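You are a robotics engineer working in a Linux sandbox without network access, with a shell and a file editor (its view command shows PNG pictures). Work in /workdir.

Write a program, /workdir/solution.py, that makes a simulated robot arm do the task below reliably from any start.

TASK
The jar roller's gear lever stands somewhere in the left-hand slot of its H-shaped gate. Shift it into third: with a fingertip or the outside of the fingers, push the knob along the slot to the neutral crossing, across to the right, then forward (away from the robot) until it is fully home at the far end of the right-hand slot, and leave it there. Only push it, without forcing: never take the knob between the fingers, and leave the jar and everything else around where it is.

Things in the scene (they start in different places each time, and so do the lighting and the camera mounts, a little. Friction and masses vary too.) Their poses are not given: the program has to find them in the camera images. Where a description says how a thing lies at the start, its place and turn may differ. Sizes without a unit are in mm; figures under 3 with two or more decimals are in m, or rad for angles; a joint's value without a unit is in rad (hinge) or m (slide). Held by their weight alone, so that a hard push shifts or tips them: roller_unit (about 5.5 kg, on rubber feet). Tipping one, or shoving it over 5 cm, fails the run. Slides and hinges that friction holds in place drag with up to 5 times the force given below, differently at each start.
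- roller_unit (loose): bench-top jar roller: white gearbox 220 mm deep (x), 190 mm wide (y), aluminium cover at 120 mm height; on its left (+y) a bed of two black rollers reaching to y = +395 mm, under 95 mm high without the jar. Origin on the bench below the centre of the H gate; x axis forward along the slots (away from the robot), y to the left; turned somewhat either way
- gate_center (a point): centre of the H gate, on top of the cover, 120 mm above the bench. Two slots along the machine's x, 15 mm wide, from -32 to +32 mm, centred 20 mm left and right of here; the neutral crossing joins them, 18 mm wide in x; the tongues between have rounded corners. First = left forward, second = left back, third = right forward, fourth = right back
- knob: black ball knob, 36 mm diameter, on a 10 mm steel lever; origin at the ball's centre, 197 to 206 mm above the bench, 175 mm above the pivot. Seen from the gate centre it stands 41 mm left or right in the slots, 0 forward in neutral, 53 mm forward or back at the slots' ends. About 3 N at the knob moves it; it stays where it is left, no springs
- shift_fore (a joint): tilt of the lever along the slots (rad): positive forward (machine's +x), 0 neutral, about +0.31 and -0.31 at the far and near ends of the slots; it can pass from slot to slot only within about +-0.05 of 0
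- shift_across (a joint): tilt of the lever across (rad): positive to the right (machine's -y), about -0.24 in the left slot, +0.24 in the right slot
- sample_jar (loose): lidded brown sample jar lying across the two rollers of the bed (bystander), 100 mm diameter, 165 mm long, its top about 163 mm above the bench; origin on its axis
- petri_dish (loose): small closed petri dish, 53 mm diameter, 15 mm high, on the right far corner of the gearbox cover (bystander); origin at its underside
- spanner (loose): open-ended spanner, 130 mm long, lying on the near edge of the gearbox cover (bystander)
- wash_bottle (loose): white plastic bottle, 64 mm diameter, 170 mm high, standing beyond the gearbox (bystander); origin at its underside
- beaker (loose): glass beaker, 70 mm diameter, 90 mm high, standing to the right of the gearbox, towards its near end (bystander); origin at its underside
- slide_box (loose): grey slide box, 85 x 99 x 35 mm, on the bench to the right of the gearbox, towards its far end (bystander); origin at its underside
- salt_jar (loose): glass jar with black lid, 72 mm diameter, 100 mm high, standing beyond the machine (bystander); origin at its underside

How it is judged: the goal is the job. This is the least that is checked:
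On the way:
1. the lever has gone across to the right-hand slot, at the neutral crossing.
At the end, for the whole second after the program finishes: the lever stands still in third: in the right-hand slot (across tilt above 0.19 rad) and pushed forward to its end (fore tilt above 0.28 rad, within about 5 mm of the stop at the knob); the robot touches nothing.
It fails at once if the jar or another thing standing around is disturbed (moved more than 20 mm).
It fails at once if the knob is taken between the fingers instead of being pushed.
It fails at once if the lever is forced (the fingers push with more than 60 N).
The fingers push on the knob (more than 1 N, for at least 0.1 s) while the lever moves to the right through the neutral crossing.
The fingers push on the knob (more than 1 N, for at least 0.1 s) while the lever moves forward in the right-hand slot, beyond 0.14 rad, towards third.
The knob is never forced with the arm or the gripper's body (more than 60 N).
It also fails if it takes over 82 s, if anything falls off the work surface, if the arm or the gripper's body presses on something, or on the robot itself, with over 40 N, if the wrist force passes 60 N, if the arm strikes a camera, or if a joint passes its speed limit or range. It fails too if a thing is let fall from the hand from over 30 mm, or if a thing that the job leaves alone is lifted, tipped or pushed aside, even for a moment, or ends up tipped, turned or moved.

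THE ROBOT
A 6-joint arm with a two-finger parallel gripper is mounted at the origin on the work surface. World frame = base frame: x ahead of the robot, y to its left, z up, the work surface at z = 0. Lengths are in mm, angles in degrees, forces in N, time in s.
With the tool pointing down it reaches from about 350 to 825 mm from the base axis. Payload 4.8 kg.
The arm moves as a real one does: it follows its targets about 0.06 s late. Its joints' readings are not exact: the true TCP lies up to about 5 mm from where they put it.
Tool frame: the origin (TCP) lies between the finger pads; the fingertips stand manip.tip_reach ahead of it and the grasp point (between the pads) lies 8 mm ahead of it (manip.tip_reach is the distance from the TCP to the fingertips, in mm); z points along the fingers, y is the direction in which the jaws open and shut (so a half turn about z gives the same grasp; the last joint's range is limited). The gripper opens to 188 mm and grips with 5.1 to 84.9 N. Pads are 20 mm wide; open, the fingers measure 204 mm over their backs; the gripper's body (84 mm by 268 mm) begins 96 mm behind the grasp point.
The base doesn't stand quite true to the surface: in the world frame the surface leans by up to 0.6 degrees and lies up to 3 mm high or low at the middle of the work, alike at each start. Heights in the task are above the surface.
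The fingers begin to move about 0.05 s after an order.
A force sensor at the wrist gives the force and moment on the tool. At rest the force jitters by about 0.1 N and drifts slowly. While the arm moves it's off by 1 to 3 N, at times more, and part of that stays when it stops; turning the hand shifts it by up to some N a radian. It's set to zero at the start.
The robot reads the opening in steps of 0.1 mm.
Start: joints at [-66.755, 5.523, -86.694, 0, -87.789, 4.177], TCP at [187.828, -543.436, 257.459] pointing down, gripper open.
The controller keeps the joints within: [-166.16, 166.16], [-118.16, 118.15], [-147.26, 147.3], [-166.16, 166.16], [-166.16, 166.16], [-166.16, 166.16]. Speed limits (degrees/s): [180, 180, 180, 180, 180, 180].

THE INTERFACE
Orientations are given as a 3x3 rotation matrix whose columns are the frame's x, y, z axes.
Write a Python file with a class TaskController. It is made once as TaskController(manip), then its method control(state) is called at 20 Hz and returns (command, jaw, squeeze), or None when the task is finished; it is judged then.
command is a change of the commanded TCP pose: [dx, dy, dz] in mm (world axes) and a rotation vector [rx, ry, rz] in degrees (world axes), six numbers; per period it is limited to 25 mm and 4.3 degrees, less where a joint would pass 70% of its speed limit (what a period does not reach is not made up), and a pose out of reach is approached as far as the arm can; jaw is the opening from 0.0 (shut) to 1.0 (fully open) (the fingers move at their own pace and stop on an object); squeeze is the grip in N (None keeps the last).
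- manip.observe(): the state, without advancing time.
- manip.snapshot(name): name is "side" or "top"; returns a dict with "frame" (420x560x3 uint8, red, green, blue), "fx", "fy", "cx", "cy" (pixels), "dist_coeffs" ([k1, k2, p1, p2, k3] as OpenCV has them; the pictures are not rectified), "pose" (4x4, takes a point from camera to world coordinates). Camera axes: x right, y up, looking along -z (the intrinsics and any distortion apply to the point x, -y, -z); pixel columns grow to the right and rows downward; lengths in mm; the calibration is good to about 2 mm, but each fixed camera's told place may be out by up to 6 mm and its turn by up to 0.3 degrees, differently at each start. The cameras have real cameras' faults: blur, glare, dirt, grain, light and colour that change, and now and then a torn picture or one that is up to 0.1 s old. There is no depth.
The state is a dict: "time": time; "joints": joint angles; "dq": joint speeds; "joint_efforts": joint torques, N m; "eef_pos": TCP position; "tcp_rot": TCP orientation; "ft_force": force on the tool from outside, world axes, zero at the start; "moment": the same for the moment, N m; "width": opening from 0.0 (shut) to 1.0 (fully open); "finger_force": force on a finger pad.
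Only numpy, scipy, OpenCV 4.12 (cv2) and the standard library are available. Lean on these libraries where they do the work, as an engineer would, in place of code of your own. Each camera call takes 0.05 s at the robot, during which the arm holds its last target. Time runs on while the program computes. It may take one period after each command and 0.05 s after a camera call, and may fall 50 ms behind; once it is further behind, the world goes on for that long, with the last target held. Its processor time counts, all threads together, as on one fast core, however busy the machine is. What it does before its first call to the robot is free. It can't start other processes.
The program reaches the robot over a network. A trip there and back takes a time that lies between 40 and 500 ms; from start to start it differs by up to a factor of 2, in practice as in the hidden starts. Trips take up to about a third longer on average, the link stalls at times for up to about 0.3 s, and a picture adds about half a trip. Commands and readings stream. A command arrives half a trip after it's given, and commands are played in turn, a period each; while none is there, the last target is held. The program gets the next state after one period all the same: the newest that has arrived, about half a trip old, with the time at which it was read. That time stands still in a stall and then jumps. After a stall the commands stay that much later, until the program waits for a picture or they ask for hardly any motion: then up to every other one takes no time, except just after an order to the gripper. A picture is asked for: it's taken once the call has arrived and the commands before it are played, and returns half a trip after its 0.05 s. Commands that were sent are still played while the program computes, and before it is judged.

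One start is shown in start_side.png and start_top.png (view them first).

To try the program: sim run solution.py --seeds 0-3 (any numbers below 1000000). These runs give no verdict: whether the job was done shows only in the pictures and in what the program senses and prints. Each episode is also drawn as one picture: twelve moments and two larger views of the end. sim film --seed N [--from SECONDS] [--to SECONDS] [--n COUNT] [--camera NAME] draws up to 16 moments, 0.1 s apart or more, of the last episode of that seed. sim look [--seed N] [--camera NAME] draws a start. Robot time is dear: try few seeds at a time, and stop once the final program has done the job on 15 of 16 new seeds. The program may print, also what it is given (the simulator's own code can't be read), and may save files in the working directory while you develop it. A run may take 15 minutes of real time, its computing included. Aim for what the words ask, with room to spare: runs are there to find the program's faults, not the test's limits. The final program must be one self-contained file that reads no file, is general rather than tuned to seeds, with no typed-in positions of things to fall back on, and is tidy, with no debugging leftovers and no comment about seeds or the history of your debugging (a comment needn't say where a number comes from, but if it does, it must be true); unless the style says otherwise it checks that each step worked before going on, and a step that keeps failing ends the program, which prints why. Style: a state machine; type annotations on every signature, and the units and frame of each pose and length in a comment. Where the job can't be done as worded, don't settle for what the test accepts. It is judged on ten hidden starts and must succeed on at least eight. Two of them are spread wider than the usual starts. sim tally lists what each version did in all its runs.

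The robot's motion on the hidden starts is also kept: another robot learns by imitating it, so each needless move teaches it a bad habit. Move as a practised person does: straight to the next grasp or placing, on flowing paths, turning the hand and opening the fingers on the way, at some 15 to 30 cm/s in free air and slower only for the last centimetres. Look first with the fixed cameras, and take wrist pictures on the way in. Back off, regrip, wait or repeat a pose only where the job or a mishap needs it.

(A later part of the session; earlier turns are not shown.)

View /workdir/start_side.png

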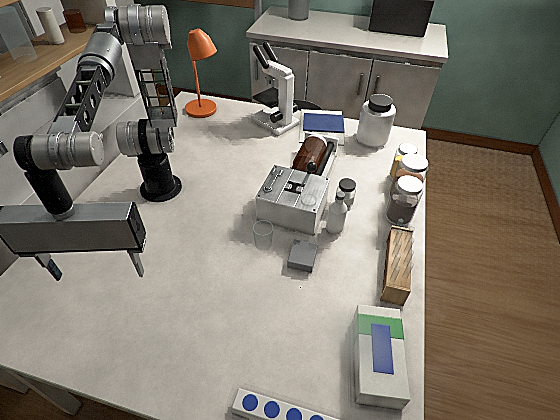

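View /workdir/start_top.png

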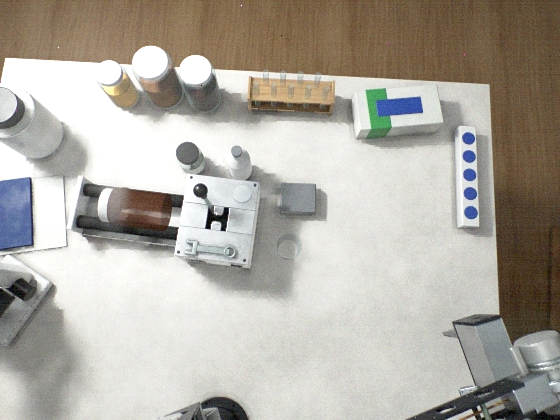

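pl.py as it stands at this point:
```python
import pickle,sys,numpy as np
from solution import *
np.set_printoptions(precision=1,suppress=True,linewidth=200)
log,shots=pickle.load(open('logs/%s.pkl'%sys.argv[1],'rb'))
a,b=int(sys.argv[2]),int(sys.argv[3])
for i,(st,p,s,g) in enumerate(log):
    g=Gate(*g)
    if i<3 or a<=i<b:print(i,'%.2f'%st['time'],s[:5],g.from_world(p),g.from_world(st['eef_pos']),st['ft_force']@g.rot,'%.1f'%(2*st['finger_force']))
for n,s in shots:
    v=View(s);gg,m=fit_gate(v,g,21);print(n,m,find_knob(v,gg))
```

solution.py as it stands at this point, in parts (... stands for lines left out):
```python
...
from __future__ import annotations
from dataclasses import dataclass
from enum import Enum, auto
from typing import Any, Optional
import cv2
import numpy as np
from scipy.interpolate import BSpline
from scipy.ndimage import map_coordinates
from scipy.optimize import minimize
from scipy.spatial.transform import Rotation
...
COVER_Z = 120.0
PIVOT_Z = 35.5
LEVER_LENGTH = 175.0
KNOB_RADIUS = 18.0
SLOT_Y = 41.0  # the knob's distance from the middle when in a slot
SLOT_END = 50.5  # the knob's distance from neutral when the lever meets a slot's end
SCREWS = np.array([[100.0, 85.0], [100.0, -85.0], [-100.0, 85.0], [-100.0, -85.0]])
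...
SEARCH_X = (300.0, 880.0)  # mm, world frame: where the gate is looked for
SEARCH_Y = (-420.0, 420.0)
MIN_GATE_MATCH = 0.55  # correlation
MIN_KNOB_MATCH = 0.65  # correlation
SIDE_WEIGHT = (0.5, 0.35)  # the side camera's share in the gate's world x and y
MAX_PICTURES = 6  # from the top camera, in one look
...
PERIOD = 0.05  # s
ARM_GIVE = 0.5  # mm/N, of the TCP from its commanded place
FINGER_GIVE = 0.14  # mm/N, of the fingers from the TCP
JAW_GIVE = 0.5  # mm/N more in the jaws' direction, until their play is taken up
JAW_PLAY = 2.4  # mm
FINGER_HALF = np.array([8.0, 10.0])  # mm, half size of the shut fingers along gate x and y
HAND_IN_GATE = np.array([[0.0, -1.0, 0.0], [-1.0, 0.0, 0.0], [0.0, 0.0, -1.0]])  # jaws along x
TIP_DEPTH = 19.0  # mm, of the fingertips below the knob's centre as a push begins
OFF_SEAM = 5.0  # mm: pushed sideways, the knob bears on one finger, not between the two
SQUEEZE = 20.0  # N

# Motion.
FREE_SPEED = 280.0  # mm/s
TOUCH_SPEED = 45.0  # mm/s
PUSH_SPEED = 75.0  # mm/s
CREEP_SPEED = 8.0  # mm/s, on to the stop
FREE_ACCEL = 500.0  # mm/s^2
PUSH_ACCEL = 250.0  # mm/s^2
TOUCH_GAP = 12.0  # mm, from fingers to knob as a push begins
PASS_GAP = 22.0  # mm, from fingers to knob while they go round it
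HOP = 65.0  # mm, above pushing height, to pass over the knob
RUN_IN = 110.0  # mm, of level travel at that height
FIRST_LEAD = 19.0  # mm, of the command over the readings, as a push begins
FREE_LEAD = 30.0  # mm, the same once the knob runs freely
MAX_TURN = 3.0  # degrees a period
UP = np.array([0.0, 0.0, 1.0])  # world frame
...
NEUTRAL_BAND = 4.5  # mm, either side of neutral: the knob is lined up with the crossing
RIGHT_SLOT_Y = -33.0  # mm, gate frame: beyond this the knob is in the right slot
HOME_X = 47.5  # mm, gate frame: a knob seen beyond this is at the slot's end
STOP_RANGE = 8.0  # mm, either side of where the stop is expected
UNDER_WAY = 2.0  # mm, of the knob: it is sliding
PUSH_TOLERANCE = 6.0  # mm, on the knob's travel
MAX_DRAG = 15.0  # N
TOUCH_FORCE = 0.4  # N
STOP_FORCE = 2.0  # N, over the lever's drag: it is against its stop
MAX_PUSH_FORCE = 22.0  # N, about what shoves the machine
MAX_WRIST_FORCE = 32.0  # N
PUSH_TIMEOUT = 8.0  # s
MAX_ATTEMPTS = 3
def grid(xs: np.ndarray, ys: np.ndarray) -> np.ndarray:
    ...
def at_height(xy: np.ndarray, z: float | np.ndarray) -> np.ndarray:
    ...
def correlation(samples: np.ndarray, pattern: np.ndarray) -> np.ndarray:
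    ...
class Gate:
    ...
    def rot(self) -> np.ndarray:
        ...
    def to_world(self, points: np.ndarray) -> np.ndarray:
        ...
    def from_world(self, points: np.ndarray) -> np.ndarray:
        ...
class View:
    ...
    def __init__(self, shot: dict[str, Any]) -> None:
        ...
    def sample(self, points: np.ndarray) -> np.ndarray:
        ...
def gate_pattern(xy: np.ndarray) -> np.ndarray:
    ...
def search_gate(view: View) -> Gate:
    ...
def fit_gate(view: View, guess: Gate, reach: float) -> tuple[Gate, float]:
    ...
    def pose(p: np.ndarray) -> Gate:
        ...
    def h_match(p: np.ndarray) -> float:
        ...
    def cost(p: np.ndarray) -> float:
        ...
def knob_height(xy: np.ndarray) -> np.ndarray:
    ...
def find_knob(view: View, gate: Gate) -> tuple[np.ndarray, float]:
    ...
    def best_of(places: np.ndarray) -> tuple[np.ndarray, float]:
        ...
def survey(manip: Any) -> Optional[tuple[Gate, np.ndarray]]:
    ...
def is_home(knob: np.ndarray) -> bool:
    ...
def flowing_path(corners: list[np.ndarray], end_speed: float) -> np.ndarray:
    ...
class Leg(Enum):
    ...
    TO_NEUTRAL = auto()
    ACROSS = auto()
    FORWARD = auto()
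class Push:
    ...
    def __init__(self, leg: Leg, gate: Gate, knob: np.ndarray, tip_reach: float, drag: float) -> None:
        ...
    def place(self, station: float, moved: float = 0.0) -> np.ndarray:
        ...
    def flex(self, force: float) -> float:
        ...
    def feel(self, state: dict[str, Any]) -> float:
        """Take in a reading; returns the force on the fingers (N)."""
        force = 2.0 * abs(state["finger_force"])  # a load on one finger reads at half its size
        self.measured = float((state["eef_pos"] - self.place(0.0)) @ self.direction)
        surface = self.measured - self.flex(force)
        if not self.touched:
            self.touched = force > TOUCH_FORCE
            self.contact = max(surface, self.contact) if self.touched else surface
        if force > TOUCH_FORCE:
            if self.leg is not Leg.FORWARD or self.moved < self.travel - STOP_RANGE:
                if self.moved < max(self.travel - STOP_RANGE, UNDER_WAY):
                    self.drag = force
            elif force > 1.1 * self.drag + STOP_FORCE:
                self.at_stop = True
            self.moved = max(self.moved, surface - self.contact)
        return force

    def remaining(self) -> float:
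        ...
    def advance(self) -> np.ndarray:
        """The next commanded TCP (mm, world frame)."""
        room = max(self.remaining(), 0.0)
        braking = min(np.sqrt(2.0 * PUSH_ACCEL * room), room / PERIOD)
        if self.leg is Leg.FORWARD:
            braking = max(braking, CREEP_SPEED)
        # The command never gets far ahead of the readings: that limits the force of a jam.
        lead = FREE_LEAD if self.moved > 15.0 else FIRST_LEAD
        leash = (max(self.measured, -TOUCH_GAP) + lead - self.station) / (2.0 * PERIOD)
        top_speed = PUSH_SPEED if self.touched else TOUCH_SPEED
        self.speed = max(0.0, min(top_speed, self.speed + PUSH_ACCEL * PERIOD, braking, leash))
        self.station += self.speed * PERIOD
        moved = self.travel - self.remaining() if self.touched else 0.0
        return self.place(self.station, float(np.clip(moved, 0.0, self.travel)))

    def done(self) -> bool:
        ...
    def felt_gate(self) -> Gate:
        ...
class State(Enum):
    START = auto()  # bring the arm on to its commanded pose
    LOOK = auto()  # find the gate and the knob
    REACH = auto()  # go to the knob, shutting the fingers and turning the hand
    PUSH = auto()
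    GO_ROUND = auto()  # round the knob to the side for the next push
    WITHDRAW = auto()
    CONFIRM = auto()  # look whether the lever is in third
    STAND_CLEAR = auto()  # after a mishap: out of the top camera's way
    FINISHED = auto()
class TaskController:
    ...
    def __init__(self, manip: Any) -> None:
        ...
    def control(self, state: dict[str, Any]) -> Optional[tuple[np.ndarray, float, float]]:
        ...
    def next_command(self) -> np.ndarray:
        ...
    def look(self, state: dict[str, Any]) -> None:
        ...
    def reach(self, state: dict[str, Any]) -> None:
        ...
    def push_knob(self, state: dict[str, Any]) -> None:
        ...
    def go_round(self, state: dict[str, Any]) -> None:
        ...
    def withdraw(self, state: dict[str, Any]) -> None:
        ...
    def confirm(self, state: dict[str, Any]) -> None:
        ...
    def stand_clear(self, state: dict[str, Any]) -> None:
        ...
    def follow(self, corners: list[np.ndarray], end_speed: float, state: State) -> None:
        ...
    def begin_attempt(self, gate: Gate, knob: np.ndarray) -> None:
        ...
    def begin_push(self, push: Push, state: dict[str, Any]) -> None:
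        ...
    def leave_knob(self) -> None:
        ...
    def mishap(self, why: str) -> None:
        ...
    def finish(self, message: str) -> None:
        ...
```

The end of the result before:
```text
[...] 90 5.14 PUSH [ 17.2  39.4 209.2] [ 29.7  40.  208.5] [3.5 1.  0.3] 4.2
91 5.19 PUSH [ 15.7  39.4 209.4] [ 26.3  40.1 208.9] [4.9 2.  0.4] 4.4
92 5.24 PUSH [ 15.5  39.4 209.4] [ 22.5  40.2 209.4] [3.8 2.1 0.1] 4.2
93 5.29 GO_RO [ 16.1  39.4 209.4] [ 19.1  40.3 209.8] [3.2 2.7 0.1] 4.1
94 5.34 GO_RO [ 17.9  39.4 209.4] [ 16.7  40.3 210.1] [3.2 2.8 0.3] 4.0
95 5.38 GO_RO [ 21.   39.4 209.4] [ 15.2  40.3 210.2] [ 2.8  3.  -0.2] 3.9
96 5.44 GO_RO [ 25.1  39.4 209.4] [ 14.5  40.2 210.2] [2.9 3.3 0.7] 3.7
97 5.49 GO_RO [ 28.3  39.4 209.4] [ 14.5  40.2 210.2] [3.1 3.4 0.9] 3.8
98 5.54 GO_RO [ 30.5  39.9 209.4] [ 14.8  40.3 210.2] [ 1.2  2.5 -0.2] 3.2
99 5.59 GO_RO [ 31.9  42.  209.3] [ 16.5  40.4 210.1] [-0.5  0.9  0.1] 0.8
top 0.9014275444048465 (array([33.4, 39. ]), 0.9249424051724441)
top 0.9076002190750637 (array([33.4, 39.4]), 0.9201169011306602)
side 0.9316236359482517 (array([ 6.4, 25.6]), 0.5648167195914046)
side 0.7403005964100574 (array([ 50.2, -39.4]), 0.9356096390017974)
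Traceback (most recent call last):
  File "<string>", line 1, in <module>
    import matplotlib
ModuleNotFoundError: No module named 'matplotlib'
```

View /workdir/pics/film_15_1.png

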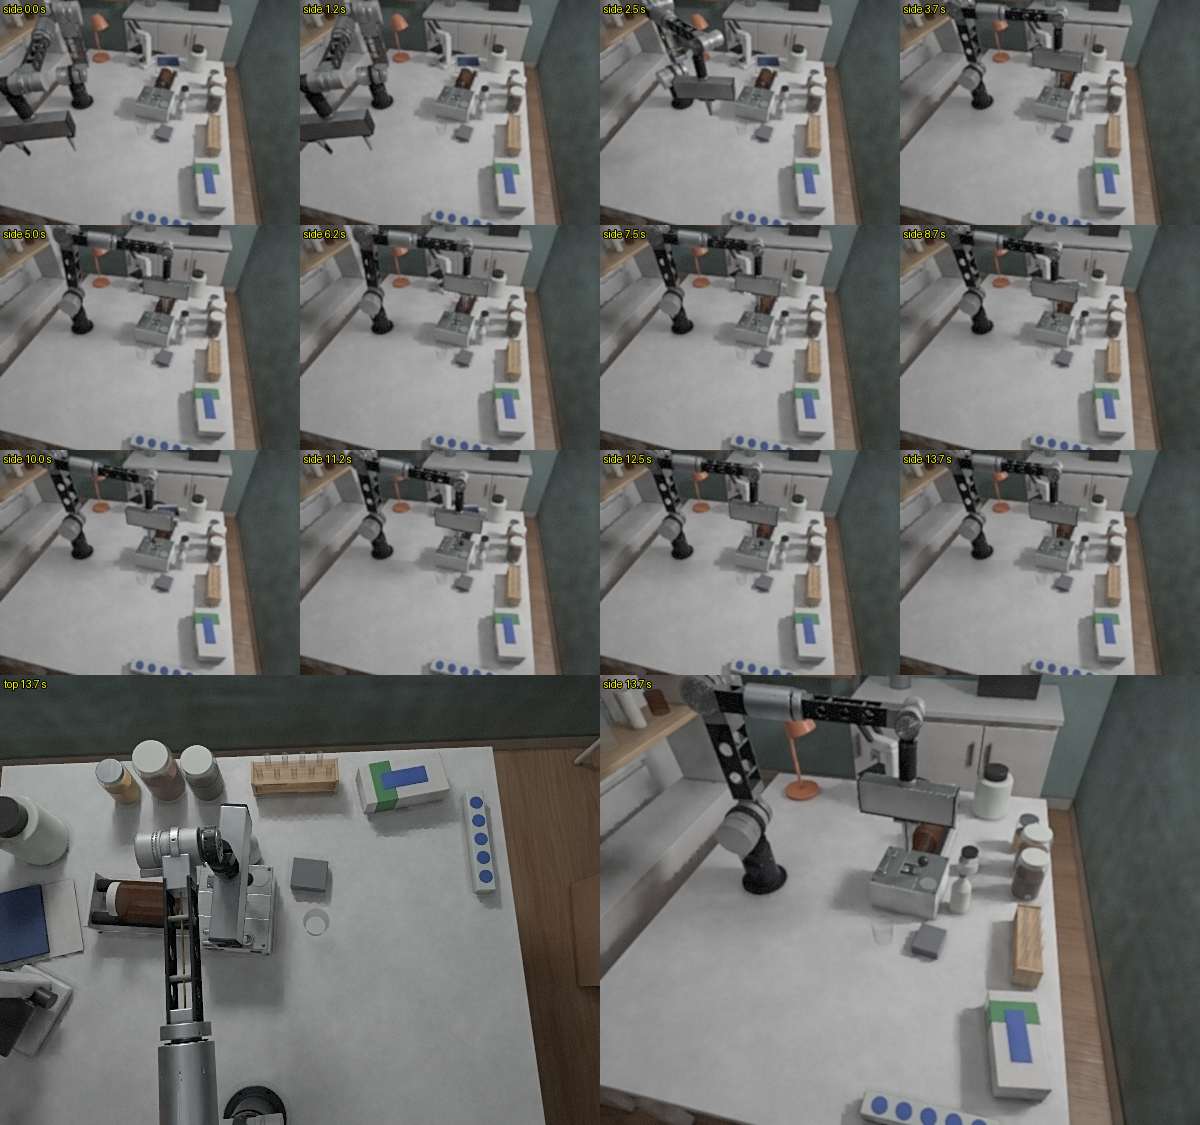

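```bash
cd /workdir; python3 - <<'E'
s=open('solution.py').read()
def rep(a,b):
    global s
    assert s.count(a)==1,a
    s=s.replace(a,b)
rep("""        room = max(self.remaining(), 0.0)
        braking = min(np.sqrt(2.0 * PUSH_ACCEL * room), room / PERIOD)
        if self.leg is Leg.FORWARD:
            braking = max(braking, CREEP_SPEED)
""","""        to_stop = self.leg is Leg.FORWARD
        room = max(self.remaining() - (CREEP_LENGTH if to_stop else 0.0), 0.0)
        braking = max(min(np.sqrt(2.0 * PUSH_ACCEL * room), room / PERIOD), CREEP_SPEED if to_stop else 0.0)
""")
rep("CREEP_SPEED = 8.0  # mm/s, on to the stop\n","CREEP_SPEED = 9.0  # mm/s, on to the stop\nCREEP_LENGTH = 3.0  # mm, before the stop is expected\n")
rep("""            if self.leg is not Leg.FORWARD or self.moved < self.travel - STOP_RANGE:
                if self.moved < max(self.travel - STOP_RANGE, UNDER_WAY):
                    self.drag = force
            elif force > 1.1 * self.drag + STOP_FORCE:
                self.at_stop = True
""","""            near_goal = self.moved > self.travel - STOP_RANGE
            if near_goal and self.leg is Leg.FORWARD:
                self.at_stop |= force > 1.1 * self.drag + STOP_FORCE
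            elif not near_goal or self.moved < UNDER_WAY:
                self.drag = force
""")
open('solution.py','w').write(s)
E
cat solution.py devtail.py > dev.py; sim run dev.py --seeds 4-11 | grep -v drawn
```

```text
seed 4: ran (13.45 s, 0.27 s of it while the program computed)
  peaks (forces smoothed over 0.04 s; joint_speed as a share of its limit): {'wrist_N': 11.52, 'joint_speed': 0.3}
  printed:
    The lever is in third.
    573_-71 yaw -33 maxF 10.5 start [ 189.3 -542.5  257.3]
    TO_NEUTRAL [ 7.8 39. ] contact -2.1 travel 7.8 moved 9.0 drag 4.5 stop 0
    ACROSS [ 0. 39.] contact -2.2 travel 80.0 moved 79.8 drag 5.9 stop 0
    FORWARD [  0. -41.] contact -1.8 travel 50.5 moved 51.2 drag 4.6 stop 1
    side 0.78 [ 51.4 -39.8] 0.94 shots 4 unit moved [-0. -0.]
seed 5: ran (13.41 s)
  peaks (forces smoothed over 0.04 s; joint_speed as a share of its limit): {'wrist_N': 12.16, 'joint_speed': 0.27}
  printed:
    The lever is in third.
    546_-83 yaw -6 maxF 11.2 start [ 189.5 -542.4  257.1]
    TO_NEUTRAL [-7.2 39.8] contact -0.5 travel 7.2 moved 6.9 drag 6.4 stop 0
    ACROSS [ 0.  39.8] contact 0.4 travel 80.8 moved 83.1 drag 4.3 stop 0
    FORWARD [  0. -41.] contact -0.6 travel 50.5 moved 50.5 drag 5.5 stop 1
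    side 0.72 [ 48.  -43.6] 0.94 shots 4 unit moved [ 0.1 -0.1]
seed 6: ran (15.55 s, 0.33 s of it while the program computed)
  peaks (forces smoothed over 0.04 s; joint_speed as a share of its limit): {'wrist_N': 17.44, 'joint_speed': 0.23}
  printed:
    The lever is in third.
    513_1 yaw -1 maxF 16.0 start [ 188.8 -542.5  257.5]
    TO_NEUTRAL [37.2 39.8] contact 0.6 travel 37.2 moved 37.4 drag 5.6 stop 0
    ACROSS [ 0.  39.8] contact -0.2 travel 80.8 moved 81.6 drag 6.0 stop 0
    FORWARD [  0. -41.] contact -1.1 travel 50.5 moved 49.1 drag 5.4 stop 1
    side 0.77 [ 50.6 -39.4] 0.97 shots 4 unit moved [ 0.  -0.2]
seed 7: ran (13.11 s, 0.09 s of it while the program computed)
  peaks (forces smoothed over 0.04 s; joint_speed as a share of its limit): {'wrist_N': 10.06, 'joint_speed': 0.31}
  printed:
    The lever is in third.
    473_26 yaw -6 maxF 9.0 start [ 190.  -542.1  256.4]
    TO_NEUTRAL [-31.6  40.4] contact 1.4 travel 31.6 moved 31.6 drag 3.9 stop 0
    ACROSS [ 0.  40.4] contact -1.0 travel 81.4 moved 82.1 drag 5.8 stop 0
    FORWARD [  0. -41.] contact -0.8 travel 50.5 moved 51.1 drag 3.7 stop 1
    side 0.77 [ 51. -39.] 0.95 shots 4 unit moved [ 0.1 -0. ]
seed 8: ran (14.42 s, 0.28 s of it while the program computed)
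  peaks (forces smoothed over 0.04 s; joint_speed as a share of its limit): {'wrist_N': 17.52, 'joint_speed': 0.29}
  printed:
    The lever is in third.
    448_4 yaw 8 maxF 16.1 start [ 189.  -542.3  257.2]
    TO_NEUTRAL [-18.  41.] contact -1.9 travel 18.0 moved 17.5 drag 6.1 stop 0
    ACROSS [ 0. 41.] contact -3.9 travel 82.0 moved 84.7 drag 4.9 stop 0
    FORWARD [  0. -41.] contact -0.9 travel 50.5 moved 50.9 drag 5.4 stop 1
    side 0.79 [ 50.2 -43.2] 0.97 shots 4 unit moved [ 0.  -0.1]
seed 9: ran (13.92 s, 0.08 s of it while the program computed)
  peaks (forces smoothed over 0.04 s; joint_speed as a share of its limit): {'wrist_N': 11.94, 'joint_speed': 0.18}
  printed:
    The lever is in third.
    592_-77 yaw 25 maxF 8.4 start [ 190.2 -542.3  256.7]
    TO_NEUTRAL [28.8 41.2] contact 3.6 travel 28.8 moved 32.4 drag 4.2 stop 0
    ACROSS [ 0.  41.2] contact 1.1 travel 82.2 moved 82.2 drag 5.7 stop 0
    FORWARD [  0. -41.] contact -4.3 travel 50.5 moved 54.1 drag 3.4 stop 1
    side 0.92 [ 48.  -41.6] 0.94 shots 4 unit moved [-0.   0.1]
seed 10: ran (13.37 s, 0.38 s of it while the program computed)
  peaks (forces smoothed over 0.04 s; joint_speed as a share of its limit): {'wrist_N': 10.4, 'joint_speed': 0.25}
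  printed:
    The lever is in third.
    546_-147 yaw -9 maxF 9.8 start [ 188.8 -542.7  257.6]
    TO_NEUTRAL [ 9.4 39.4] contact -0.8 travel 9.4 moved 11.3 drag 4.2 stop 0
    ACROSS [ 0.  39.4] contact 3.3 travel 80.4 moved 82.9 drag 3.9 stop 0
    FORWARD [  0. -41.] contact -2.5 travel 50.5 moved 51.5 drag 3.8 stop 1
    side 0.70 [ 50.6 -43.6] 0.93 shots 4 unit moved [-0.1  0. ]
seed 11: ran (13.99 s, 0.23 s of it while the program computed)
  peaks (forces smoothed over 0.04 s; joint_speed as a share of its limit): {'wrist_N': 11.0, 'joint_speed': 0.29}
  printed:
    The lever is in third.
    443_39 yaw -18 maxF 10.6 start [ 188.7 -542.5  257.5]
    TO_NEUTRAL [38.2 40.2] contact -4.8 travel 38.2 moved 40.8 drag 3.3 stop 0
    ACROSS [ 0.  40.2] contact -0.4 travel 81.2 moved 80.9 drag 5.7 stop 0
    FORWARD [  0. -41.] contact -3.8 travel 50.5 moved 51.5 drag 3.2 stop 1
    side 0.73 [ 51.4 -38.2] 0.93 shots 4 unit moved [-0.1 -0.2]
8 run
```

```bash
cd /workdir; python3 pl.py 513_1 0 400 | tail -52 | head -36; echo; python3 pl.py 448_4 0 400 | tail -48 | head -32
cat > audit.py <<'E'

_B2=TaskController
class TaskController(_B2):
    audited=False
    def finish(s,msg):
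        print(msg)
        if not s.audited:
            s.audited=True; s.mishap('audit')
        else: s.state=State.FINISHED
    def begin_attempt(s,g,k):
        if s.audited: s.finish('audit: not home %s'%k)
        else: super().begin_attempt(g,k)
E
cat solution.py devtail.py audit.py > dev2.py; sim run dev2.py --seeds 5 | grep -v drawn;  sim run dev2.py --seeds 9 | grep -v drawn
```

```text
208 11.21 PUSH [ -9.3 -40.8 206.5] [-26.2 -43.4 205.7] [-2.2 -0.7  1.9] 2.5
209 11.26 PUSH [ -7.3 -40.8 206.5] [-24.3 -43.5 205.8] [-3.9 -0.7  3.2] 5.2
210 11.30 PUSH [ -5.8 -40.8 206.5] [-23.2 -43.4 205.9] [-5.3 -1.6  4.5] 6.3
211 11.36 PUSH [ -4.4 -40.8 206.5] [-22.1 -43.4 206. ] [-5.8 -2.4  4.3] 6.3
212 11.41 PUSH [ -3.2 -40.8 206.5] [-21.  -43.4 206. ] [-6.3 -2.6  4.4] 6.3
213 11.46 PUSH [ -1.8 -40.8 206.5] [-19.4 -43.3 206.1] [-6.2 -2.5  5. ] 6.3
214 11.51 PUSH [ -0.1 -40.8 206.5] [-17.5 -43.4 206.2] [-5.5 -3.   5.1] 6.2
215 11.56 PUSH [  1.7 -40.8 206.4] [-15.4 -43.4 206.2] [-5.6 -3.1  5.2] 6.2
216 11.61 PUSH [  3.7 -40.8 206.3] [-13.3 -43.4 206.3] [-5.4 -3.   3.9] 6.1
217 11.66 PUSH [  5.8 -40.8 206.2] [-11.2 -43.3 206.4] [-4.8 -3.7  2.3] 5.9
218 11.71 PUSH [  8.5 -40.8 206. ] [ -9.3 -43.4 206.4] [-4.5 -3.4  2.8] 5.8
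219 11.76 PUSH [ 11.8 -40.8 205.8] [ -7.8 -43.4 206.4] [-4.8 -3.   2.7] 5.8
220 11.80 PUSH [ 15.5 -40.8 205.3] [ -6.7 -43.4 206.4] [-4.8 -3.4  2.7] 5.8
221 11.86 PUSH [ 19.1 -40.8 204.9] [ -5.3 -43.3 206.3] [-5.1 -3.5  2.6] 5.7
222 11.90 PUSH [ 22.  -40.8 204.4] [ -4.2 -43.3 206.3] [-5.7 -3.5  2.3] 5.7
223 11.95 PUSH [ 24.2 -40.8 204. ] [ -2.7 -43.3 206.3] [-5.3 -3.7  2. ] 5.7
224 12.01 PUSH [ 25.6 -40.8 203.8] [ -0.7 -43.3 206.2] [-5.5 -3.6  2.2] 5.7
225 12.06 PUSH [ 26.1 -40.8 203.7] [  1.2 -43.3 206. ] [-5.6 -3.6  2.2] 5.7
226 12.11 PUSH [ 26.5 -40.8 203.6] [  3.2 -43.2 205.9] [-5.8 -3.6  1.9] 5.7
227 12.15 PUSH [ 27.  -40.8 203.5] [  5.3 -43.2 205.7] [-5.6 -3.5  2. ] 5.8
228 12.21 PUSH [ 27.4 -40.8 203.4] [  8.9 -43.1 205.4] [-5.7 -3.3  2.3] 5.8
229 12.22 PUSH [ 27.9 -40.8 203.4] [ 10.1 -43.1 205.3] [-5.6 -3.2  2.1] 5.8
230 12.22 PUSH [ 28.3 -40.8 203.3] [ 10.1 -43.1 205.3] [-5.6 -3.2  2.1] 5.8
231 12.22 PUSH [ 28.8 -40.8 203.2] [ 10.1 -43.1 205.3] [-5.6 -3.2  2.1] 5.8
232 12.41 PUSH [ 29.2 -40.8 203.2] [ 21.3 -42.7 203.5] [-4.5 -3.1  2.2] 5.4
233 12.45 PUSH [ 29.7 -40.8 203.2] [ 22.5 -42.7 203.3] [-4.1 -3.   2.1] 5.6
234 12.50 PUSH [ 30.1 -40.8 203.2] [ 23.  -42.7 203.2] [-5.7 -3.   2.5] 6.4
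235 12.56 PUSH [ 30.6 -40.8 203.2] [ 23.4 -42.7 203.1] [-6.7 -3.2  3.1] 7.3
236 12.61 WITHD [ 30.  -40.8 203.2] [ 23.6 -42.7 203.1] [-7.5 -3.4  3.7] 8.3
237 12.65 WITHD [ 28.2 -40.8 203.2] [ 23.9 -42.7 203. ] [-8.5 -3.3  4.3] 9.2
238 12.70 WITHD [ 25.4 -40.8 203.2] [ 24.1 -42.7 203. ] [-9.8 -3.2  4.8] 10.4
239 12.75 WITHD [ 21.3 -40.8 203.2] [ 24.4 -42.7 202.9] [-11.   -3.1   5.6] 11.7
240 12.81 WITHD [ 17.2 -40.8 203.2] [ 24.7 -42.7 202.8] [-12.6  -3.    6.5] 13.3
241 12.85 WITHD [ 14.2 -40.8 203.2] [ 24.9 -42.7 202.8] [-13.6  -3.1   6.8] 14.2
242 12.91 WITHD [ 12.3 -40.8 204. ] [ 25.  -42.7 202.8] [-14.3  -2.9   7.2] 15.1
243 12.96 WITHD [ 10.7 -40.8 206.4] [ 25.1 -42.7 202.8] [-14.8  -2.9   7.7] 15.9

194 10.38 PUSH [  4.2 -37.1 206.3] [-13.  -38.7 206.8] [-6.1 -1.3  2.7] 6.0
195 10.42 PUSH [  5.7 -37.1 206.2] [-11.8 -38.7 206.8] [-5.9 -1.   2.7] 5.9
196 10.47 PUSH [  7.8 -37.1 206. ] [-10.4 -38.7 206.8] [-6.2 -1.2  2.7] 5.9
197 10.53 PUSH [ 10.5 -37.1 205.8] [ -9.2 -38.7 206.8] [-6.5 -1.3  2.7] 5.9
198 10.57 PUSH [ 13.9 -37.1 205.4] [ -7.7 -38.7 206.8] [-6.4 -1.5  3. ] 5.9
199 10.62 PUSH [ 17.6 -37.1 204.9] [ -6.  -38.7 206.8] [-6.1 -1.2  3. ] 5.8
200 10.68 PUSH [ 20.6 -37.1 204.5] [ -4.1 -38.7 206.8] [-6.2 -1.   3.2] 5.9
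201 10.72 PUSH [ 22.9 -37.1 204.1] [ -2.  -38.6 206.7] [-6.  -1.4  2.9] 5.8
202 10.78 PUSH [ 24.4 -37.1 203.8] [ -0.  -38.6 206.6] [-5.6 -1.2  2.7] 5.7
203 10.82 PUSH [ 24.8 -37.1 203.7] [  1.6 -38.6 206.5] [-6.1 -1.1  2.8] 5.7
204 10.87 PUSH [ 25.3 -37.1 203.6] [  3.  -38.5 206.4] [-6.3 -1.3  2.6] 5.7
205 10.93 PUSH [ 25.7 -37.1 203.6] [  5.8 -38.5 206.2] [-6.8 -1.1  2.6] 5.7
206 10.97 PUSH [ 26.2 -37.1 203.5] [  8.4 -38.4 205.9] [-6.9 -1.   2.9] 5.7
207 11.03 PUSH [ 26.6 -37.1 203.4] [ 12.5 -38.3 205.4] [-5.9 -1.   3. ] 5.7
208 11.07 PUSH [ 27.1 -37.1 203.3] [ 16.  -38.1 205. ] [-5.6 -1.5  2.9] 5.5
209 11.12 PUSH [ 27.5 -37.1 203.2] [ 18.7 -38.1 204.5] [-5.2 -0.9  3.2] 5.4
210 11.18 PUSH [ 28.  -37.1 203.2] [ 20.6 -38.  204.2] [-5.4 -0.4  3.4] 5.3
211 11.22 PUSH [ 28.4 -37.1 203.2] [ 21.9 -37.9 204. ] [-5.2 -0.4  3. ] 5.2
212 11.28 PUSH [ 28.9 -37.1 203.2] [ 22.6 -37.9 203.9] [-5.2 -0.5  2.9] 5.2
213 11.32 PUSH [ 29.3 -37.1 203.2] [ 23.  -37.8 203.8] [-5.4 -1.   2.7] 5.2
214 11.38 PUSH [ 29.8 -37.1 203.2] [ 23.5 -37.8 203.7] [-5.7 -1.2  2.9] 5.5
215 11.43 PUSH [ 30.2 -37.1 203.2] [ 23.8 -37.8 203.7] [-6.2 -1.   3.1] 6.0
216 11.47 PUSH [ 30.7 -37.1 203.2] [ 24.1 -37.8 203.6] [-6.8 -1.1  3.6] 6.6
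217 11.53 PUSH [ 31.1 -37.1 203.2] [ 24.3 -37.8 203.5] [-7.4 -1.   4.2] 7.4
218 11.57 WITHD [ 30.5 -37.1 203.2] [ 24.5 -37.8 203.5] [-8.3 -0.9  4.8] 8.2
219 11.62 WITHD [ 28.8 -37.1 203.2] [ 24.8 -37.8 203.4] [-9.5 -0.7  5.1] 9.5
220 11.68 WITHD [ 25.8 -37.1 203.2] [ 25.1 -37.8 203.4] [-10.7  -0.8   5.7] 10.6
221 11.72 WITHD [ 21.6 -37.1 203.2] [ 25.3 -37.8 203.3] [-12.   -0.5   6.3] 11.9
222 11.78 WITHD [ 17.1 -37.1 203.2] [ 25.5 -37.8 203.3] [-13.2  -0.3   7.2] 13.2
223 11.82 WITHD [ 13.7 -37.1 203.2] [ 25.8 -37.9 203.3] [-14.6  -0.2   7.6] 14.5
224 11.87 WITHD [ 11.6 -37.1 203.7] [ 25.9 -37.9 203.2] [-15.4   0.    8. ] 15.4
225 11.92 WITHD [  9.9 -37.1 205.8] [ 26.  -37.9 203.2] [-16.    0.3   8.4] 16.1
seed 5: ran (16.48 s, 0.11 s of it while the program computed)
  peaks (forces smoothed over 0.04 s; joint_speed as a share of its limit): {'wrist_N': 12.16, 'joint_speed': 0.27}
  printed:
    The lever is in third.
    Attempt 1: audit.
    The lever is in third.
    546_-83 yaw -6 maxF 11.2 start [ 189.5 -542.4  257.1]
    TO_NEUTRAL [-7.2 39.8] contact -0.5 travel 7.2 moved 6.9 drag 6.4 stop 0
    ACROSS [ 0.  39.8] contact 0.4 travel 80.8 moved 83.1 drag 4.3 stop 0
    FORWARD [  0. -41.] contact -0.6 travel 50.5 moved 50.5 drag 5.5 stop 1
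    side 0.73 [ 48.  -43.6] 0.94 shots 7 unit moved [-0.  -0.1]
1 run
seed 9: ran (16.79 s, 0.11 s of it while the program computed)
  peaks (forces smoothed over 0.04 s; joint_speed as a share of its limit): {'wrist_N': 12.06, 'joint_speed': 0.18}
  printed:
    The lever is in third.
    Attempt 1: audit.
    The lever is in third.
    592_-77 yaw 25 maxF 8.9 start [ 189.9 -542.3  256.9]
    TO_NEUTRAL [28.8 41.2] contact 3.5 travel 28.8 moved 31.7 drag 4.2 stop 0
    ACROSS [ 0.  41.2] contact 1.1 travel 82.2 moved 82.4 drag 5.8 stop 0
    FORWARD [  0. -41.] contact -3.6 travel 50.5 moved 53.3 drag 3.4 stop 1
    side 0.93 [ 48.  -41.6] 0.94 shots 7 unit moved [-0.   0.1]
1 run
```

```bash
cd /workdir; python3 pl.py 546_-83 0 0 | tail -4; python3 pl.py 592_-77 0 0 | tail -4
python3 - <<'E'
import pickle,cv2,numpy as np
from solution import *
T=[]
for t in ('546_-83','592_-77'):
    log,shots=pickle.load(open('logs/%s.pkl'%t,'rb'));g=Gate(*log[-1][3])
    for n,s in (shots[-2],shots[3]):
        v=View(s);gg,_=fit_gate(v,g,21);a=np.arange(130,-130,-.5)
        im=v.sample(gg.to_world(at_height(grid(a,a),120.)));T.append(im.clip(0,255).astype('u1'))
cv2.imwrite('z.png',cv2.hconcat(T))
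E
```

View /workdir/z.png

```text
side 0.7227357102416729 (array([ 48. , -43.6]), 0.9407546985294675)
top 0.9484594973813016 (array([ 48.4, -40.2]), 0.9380368815457046)
top 0.9363083520898368 (array([ 48.8, -40.2]), 0.9345620452312632)
side 0.7271863370287917 (array([ 48. , -43.6]), 0.9396612430699518)
side 0.9244054437679966 (array([ 48. , -41.6]), 0.9421280912655222)
top 0.9474688230326991 (array([ 50.2, -39. ]), 0.9210274294062721)
top 0.9445623673091491 (array([ 50.6, -38.6]), 0.9219679477654034)
side 0.9252018977622257 (array([ 48. , -41.6]), 0.9430830607224961)
```

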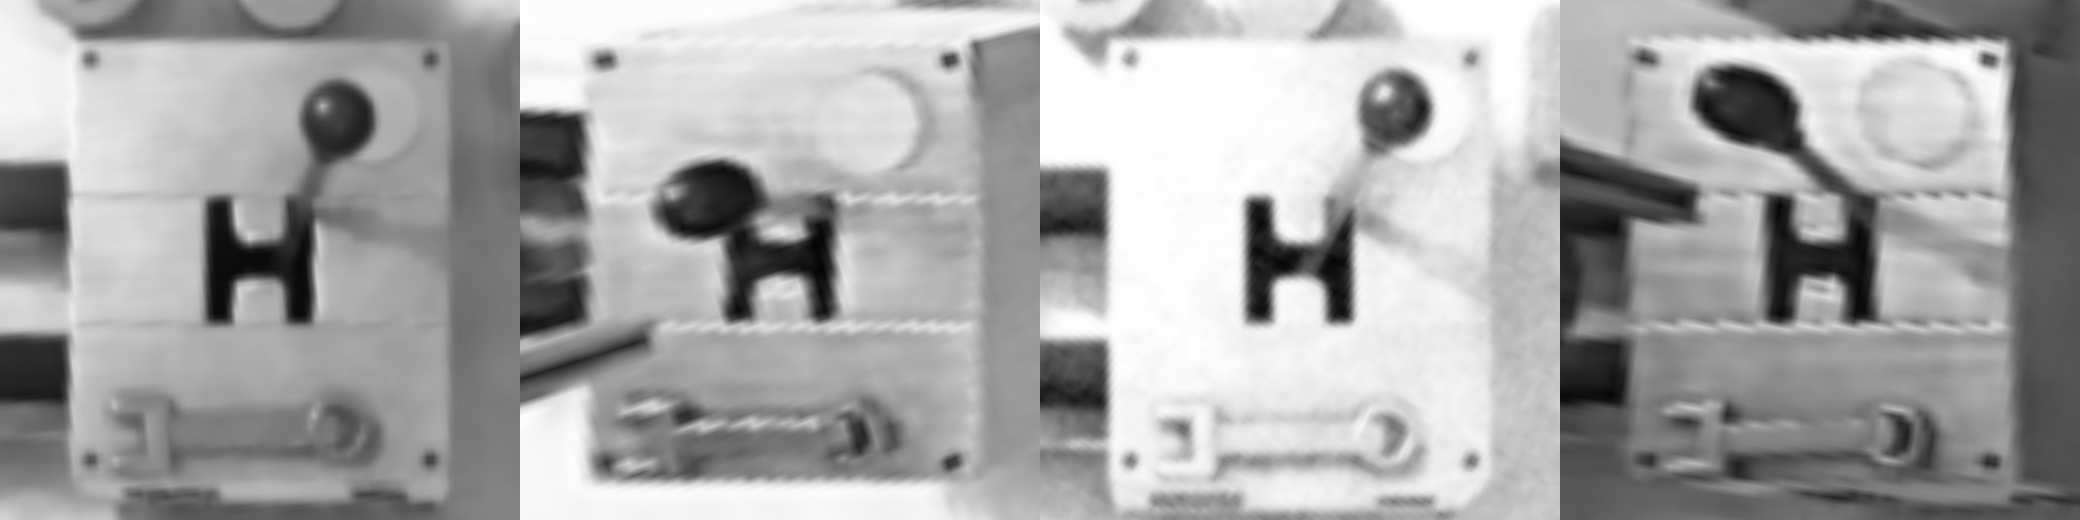

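```bash
cd /workdir; cat > audit2.py <<'E'

_B2=TaskController
class TaskController(_B2):
    n=0
    def confirm(s,st):
        v=View(s.manip.snapshot('side'));g,_=fit_gate(v,s.push.gate,21);print('side',find_knob(v,g));s.mishap('audit')
    def look(s,st):
        global STOP_FORCE,SLOT_END
        g,k=survey(s.manip);print('top',k);s.n+=1
        if s.n==2: STOP_FORCE=7.0
        if s.n==3: STOP_FORCE=3.0; SLOT_END=-50.5
        if s.n==4: return s.finish('end')
        s.begin_attempt(g,k)
E
cat solution.py devtail.py audit2.py > dev2.py; sim run dev2.py --seeds 5 | grep -v drawn; python3 pl.py 546_-83 0 900 | awk '$3=="PUSH"||$3=="WITHD"' | tail -150 | awk '$NF>0' | awk 'NR<28 || NR%2==0'
```

```text
seed 5: ran (34.68 s, 0.12 s of it while the program computed)
  peaks (forces smoothed over 0.04 s; joint_speed as a share of its limit): {'wrist_N': 19.23, 'joint_speed': 0.27}
  printed:
    top [-7.2 39.8]
    side (array([ 48. , -43.6]), 0.9407168603890997)
    Attempt 1: audit.
    top [ 48.8 -40.2]
    side (array([ 49.8, -42.8]), 0.9393334518428962)
    Attempt 2: audit.
    top [ 49.2 -40.2]
    side (array([-51.8, -42.8]), 0.8018521673624815)
    Attempt 3: audit.
    top [-50.2 -40.8]
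    end
    546_-83 yaw -6 maxF 18.1 start [ 189.5 -542.4  257.1]
    TO_NEUTRAL [-7.2 39.8] contact -0.5 travel 7.2 moved 6.9 drag 6.4 stop 0
    ACROSS [ 0.  39.8] contact 0.4 travel 80.8 moved 83.1 drag 4.3 stop 0
    FORWARD [  0. -41.] contact -0.6 travel 50.5 moved 50.5 drag 5.5 stop 1
    FORWARD [ 48.8 -40.2] contact 0.2 travel 1.7 moved 0.9 drag 5.5 stop 1
    FORWARD [ 49.2 -40.2] contact -2.1 travel 99.7 moved 101.4 drag 6.5 stop 1
    side 0.92 [-51.8 -43. ] 0.80 shots 15 unit moved [-0.  0.]
1 run
210 11.15 WITHD [ 12.9 -41.4 204.1] [ 26.4 -42.4 203.5] [-4.7  0.6  4.1] 6.4
211 11.19 WITHD [ 11.3 -41.4 206.5] [ 25.2 -42.4 203.7] [-1.1  0.   3.2] 2.8
347 18.96 PUSH [ 27.4 -40.2 198.7] [ 23.1 -40.8 199.2] [ 0.6  0.3 -0.1] 0.3
348 19.02 PUSH [ 27.8 -40.2 198.7] [ 22.9 -40.8 199.2] [0.5 0.2 0.1] 0.1
349 19.07 PUSH [ 28.3 -40.2 198.7] [ 23.  -40.8 199.3] [0.4 0.1 0.1] 0.1
350 19.12 PUSH [ 28.7 -40.2 198.7] [ 23.1 -40.8 199.2] [ 0.5 -0.1 -0.1] 0.3
351 19.17 PUSH [ 29.2 -40.2 198.7] [ 23.  -40.8 199.3] [ 0.3 -0.1  0.1] 0.1
352 19.22 PUSH [ 29.6 -40.2 198.7] [ 23.  -40.8 199.3] [0.6 0.1 0.1] 0.2
353 19.27 PUSH [ 30.1 -40.2 198.4] [ 23.2 -40.8 199.2] [0.1 0.  0.1] 0.5
354 19.32 PUSH [ 30.5 -40.2 198.3] [ 23.8 -40.8 199.1] [-0.6  0.2  0.2] 1.4
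355 19.37 PUSH [ 31.  -40.2 198.3] [ 24.3 -40.8 199. ] [-1.3  0.6  0.4] 2.2
356 19.42 PUSH [ 31.4 -40.2 198.3] [ 24.8 -40.8 199. ] [-2.3  0.6  0.8] 3.2
357 19.47 PUSH [ 31.9 -40.2 198.3] [ 25.2 -40.8 198.9] [-3.6  1.1  0.8] 4.3
358 19.52 PUSH [ 32.3 -40.2 198.3] [ 25.5 -40.8 198.8] [-4.6  1.1  1.1] 5.5
359 19.57 PUSH [ 32.8 -40.2 198.3] [ 25.8 -40.8 198.8] [-5.9  1.3  2.2] 6.8
360 19.62 PUSH [ 33.2 -40.2 198.3] [ 26.1 -40.8 198.7] [-7.4  1.8  3.1] 8.2
361 19.67 PUSH [ 33.7 -40.2 198.3] [ 26.3 -40.8 198.6] [-8.6  1.8  3.6] 9.7
362 19.72 PUSH [ 34.1 -40.2 198.3] [ 26.6 -40.8 198.6] [-10.2   1.9   4.4] 11.3
363 19.77 PUSH [ 34.6 -40.2 198.3] [ 26.8 -40.8 198.5] [-11.8   2.2   5. ] 12.9
364 19.82 WITHD [ 34.  -40.2 198.3] [ 27.1 -40.8 198.5] [-12.8   2.1   5.7] 14.0
365 19.87 WITHD [ 32.2 -40.2 198.3] [ 27.2 -40.8 198.4] [-13.8   2.1   6.2] 14.8
366 19.92 WITHD [ 29.1 -40.2 198.3] [ 27.3 -40.8 198.4] [-14.5   2.2   6.3] 15.6
367 19.97 WITHD [ 24.9 -40.2 198.3] [ 27.4 -40.8 198.4] [-15.5   2.3   6.8] 16.4
368 20.02 WITHD [ 20.3 -40.2 198.3] [ 27.6 -40.8 198.4] [-16.1   2.1   7.2] 17.3
369 20.07 WITHD [ 16.9 -40.2 198.3] [ 27.7 -40.8 198.4] [-17.1   2.5   7.5] 18.1
370 20.12 WITHD [ 14.6 -40.2 198.8] [ 27.7 -40.9 198.3] [-16.9   2.4   7. ] 17.6
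371 20.17 WITHD [ 13.  -40.2 200.8] [ 27.7 -40.9 198.4] [-16.8   2.4   7.5] 17.9
372 20.22 WITHD [ 11.3 -40.2 204.3] [ 27.2 -40.9 198.4] [-9.7  1.7  4.7] 11.3
374 20.32 WITHD [  7.7 -40.2 215.1] [ 24.5 -40.8 198.9] [0.8 0.2 1. ] 0.9
485 26.93 PUSH [ 62.8 -40.2 202.7] [ 75.4 -39.4 199.2] [3.7 0.1 0.6] 2.9
487 27.03 PUSH [ 56.3 -40.2 203.6] [ 72.5 -39.7 200.2] [8.2 0.3 1.2] 7.0
489 27.13 PUSH [ 51.1 -40.2 205.5] [ 67.4 -39.9 202.3] [ 6.8 -0.5 -3.3] 5.0
491 27.23 PUSH [ 45.1 -40.2 206.9] [ 61.2 -40.4 204.1] [ 6.2 -0.9 -0.9] 5.8
493 27.33 PUSH [ 37.8 -40.2 208.5] [ 55.5 -40.9 205.8] [ 6.6 -0.7 -2.2] 5.6
495 27.43 PUSH [ 30.3 -40.2 209.8] [ 50.4 -41.2 207. ] [ 6.9 -1.2 -2.5] 5.6
497 27.53 PUSH [ 22.8 -40.2 210.8] [ 42.9 -41.6 208.6] [ 6.7 -1.  -2.7] 5.5
499 27.62 PUSH [ 15.3 -40.2 211.4] [ 35.9 -42.  209.8] [ 6.5 -1.3 -3.1] 5.5
501 27.73 PUSH [  7.8 -40.2 211.8] [ 28.3 -42.3 210.8] [ 6.6 -1.2 -3.6] 5.4
503 27.82 PUSH [  0.3 -40.2 211.7] [ 20.7 -42.5 211.5] [ 6.6 -1.3 -4.5] 5.5
505 27.93 PUSH [ -7.2 -40.2 211.4] [ 12.3 -42.7 211.9] [ 6.9 -0.8 -4.7] 5.6
507 28.03 PUSH [-14.7 -40.2 210.7] [  4.5 -42.7 211.9] [ 6.6 -1.3 -4.3] 5.8
509 28.13 PUSH [-21.4 -40.2 209.7] [ -3.5 -42.6 211.6] [ 7.2 -1.4 -5.5] 6.0
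511 28.23 PUSH [-25.4 -40.2 209.1] [-10.9 -42.5 211. ] [ 7.8 -0.7 -6.2] 6.3
513 28.33 PUSH [-26.4 -40.2 208.9] [-18.8 -42.3 210. ] [ 7.5 -0.3 -6.4] 6.5
515 28.43 PUSH [-27.3 -40.2 208.8] [-23.5 -42.  209.3] [ 7.7 -0.7 -7. ] 6.6
517 28.52 PUSH [-28.2 -40.2 208.6] [-25.7 -41.8 209. ] [ 7.7 -1.  -7. ] 6.6
519 28.62 PUSH [-29.1 -40.2 208.4] [-26.4 -41.8 208.9] [ 8.  -0.8 -6.9] 6.9
521 28.73 PUSH [-30.  -40.2 208.4] [-26.9 -41.8 208.8] [ 8.9 -0.9 -7. ] 7.9
523 28.83 PUSH [-30.9 -40.2 208.4] [-27.3 -41.8 208.7] [10.3 -0.9 -7.5] 9.1
525 28.93 WITHD [-30.8 -40.2 208.4] [-27.6 -41.8 208.7] [11.6 -1.3 -8.1] 10.3
527 29.03 WITHD [-26.  -40.2 208.4] [-27.9 -41.7 208.7] [13.2 -1.3 -9. ] 11.9
529 29.13 WITHD [-17.5 -40.2 208.4] [-28.1 -41.7 208.7] [14.  -1.6 -9.3] 12.3
531 29.23 WITHD [-12.2 -40.2 209. ] [-27.6 -41.7 208.7] [ 8.6 -1.  -6.2] 8.0
```

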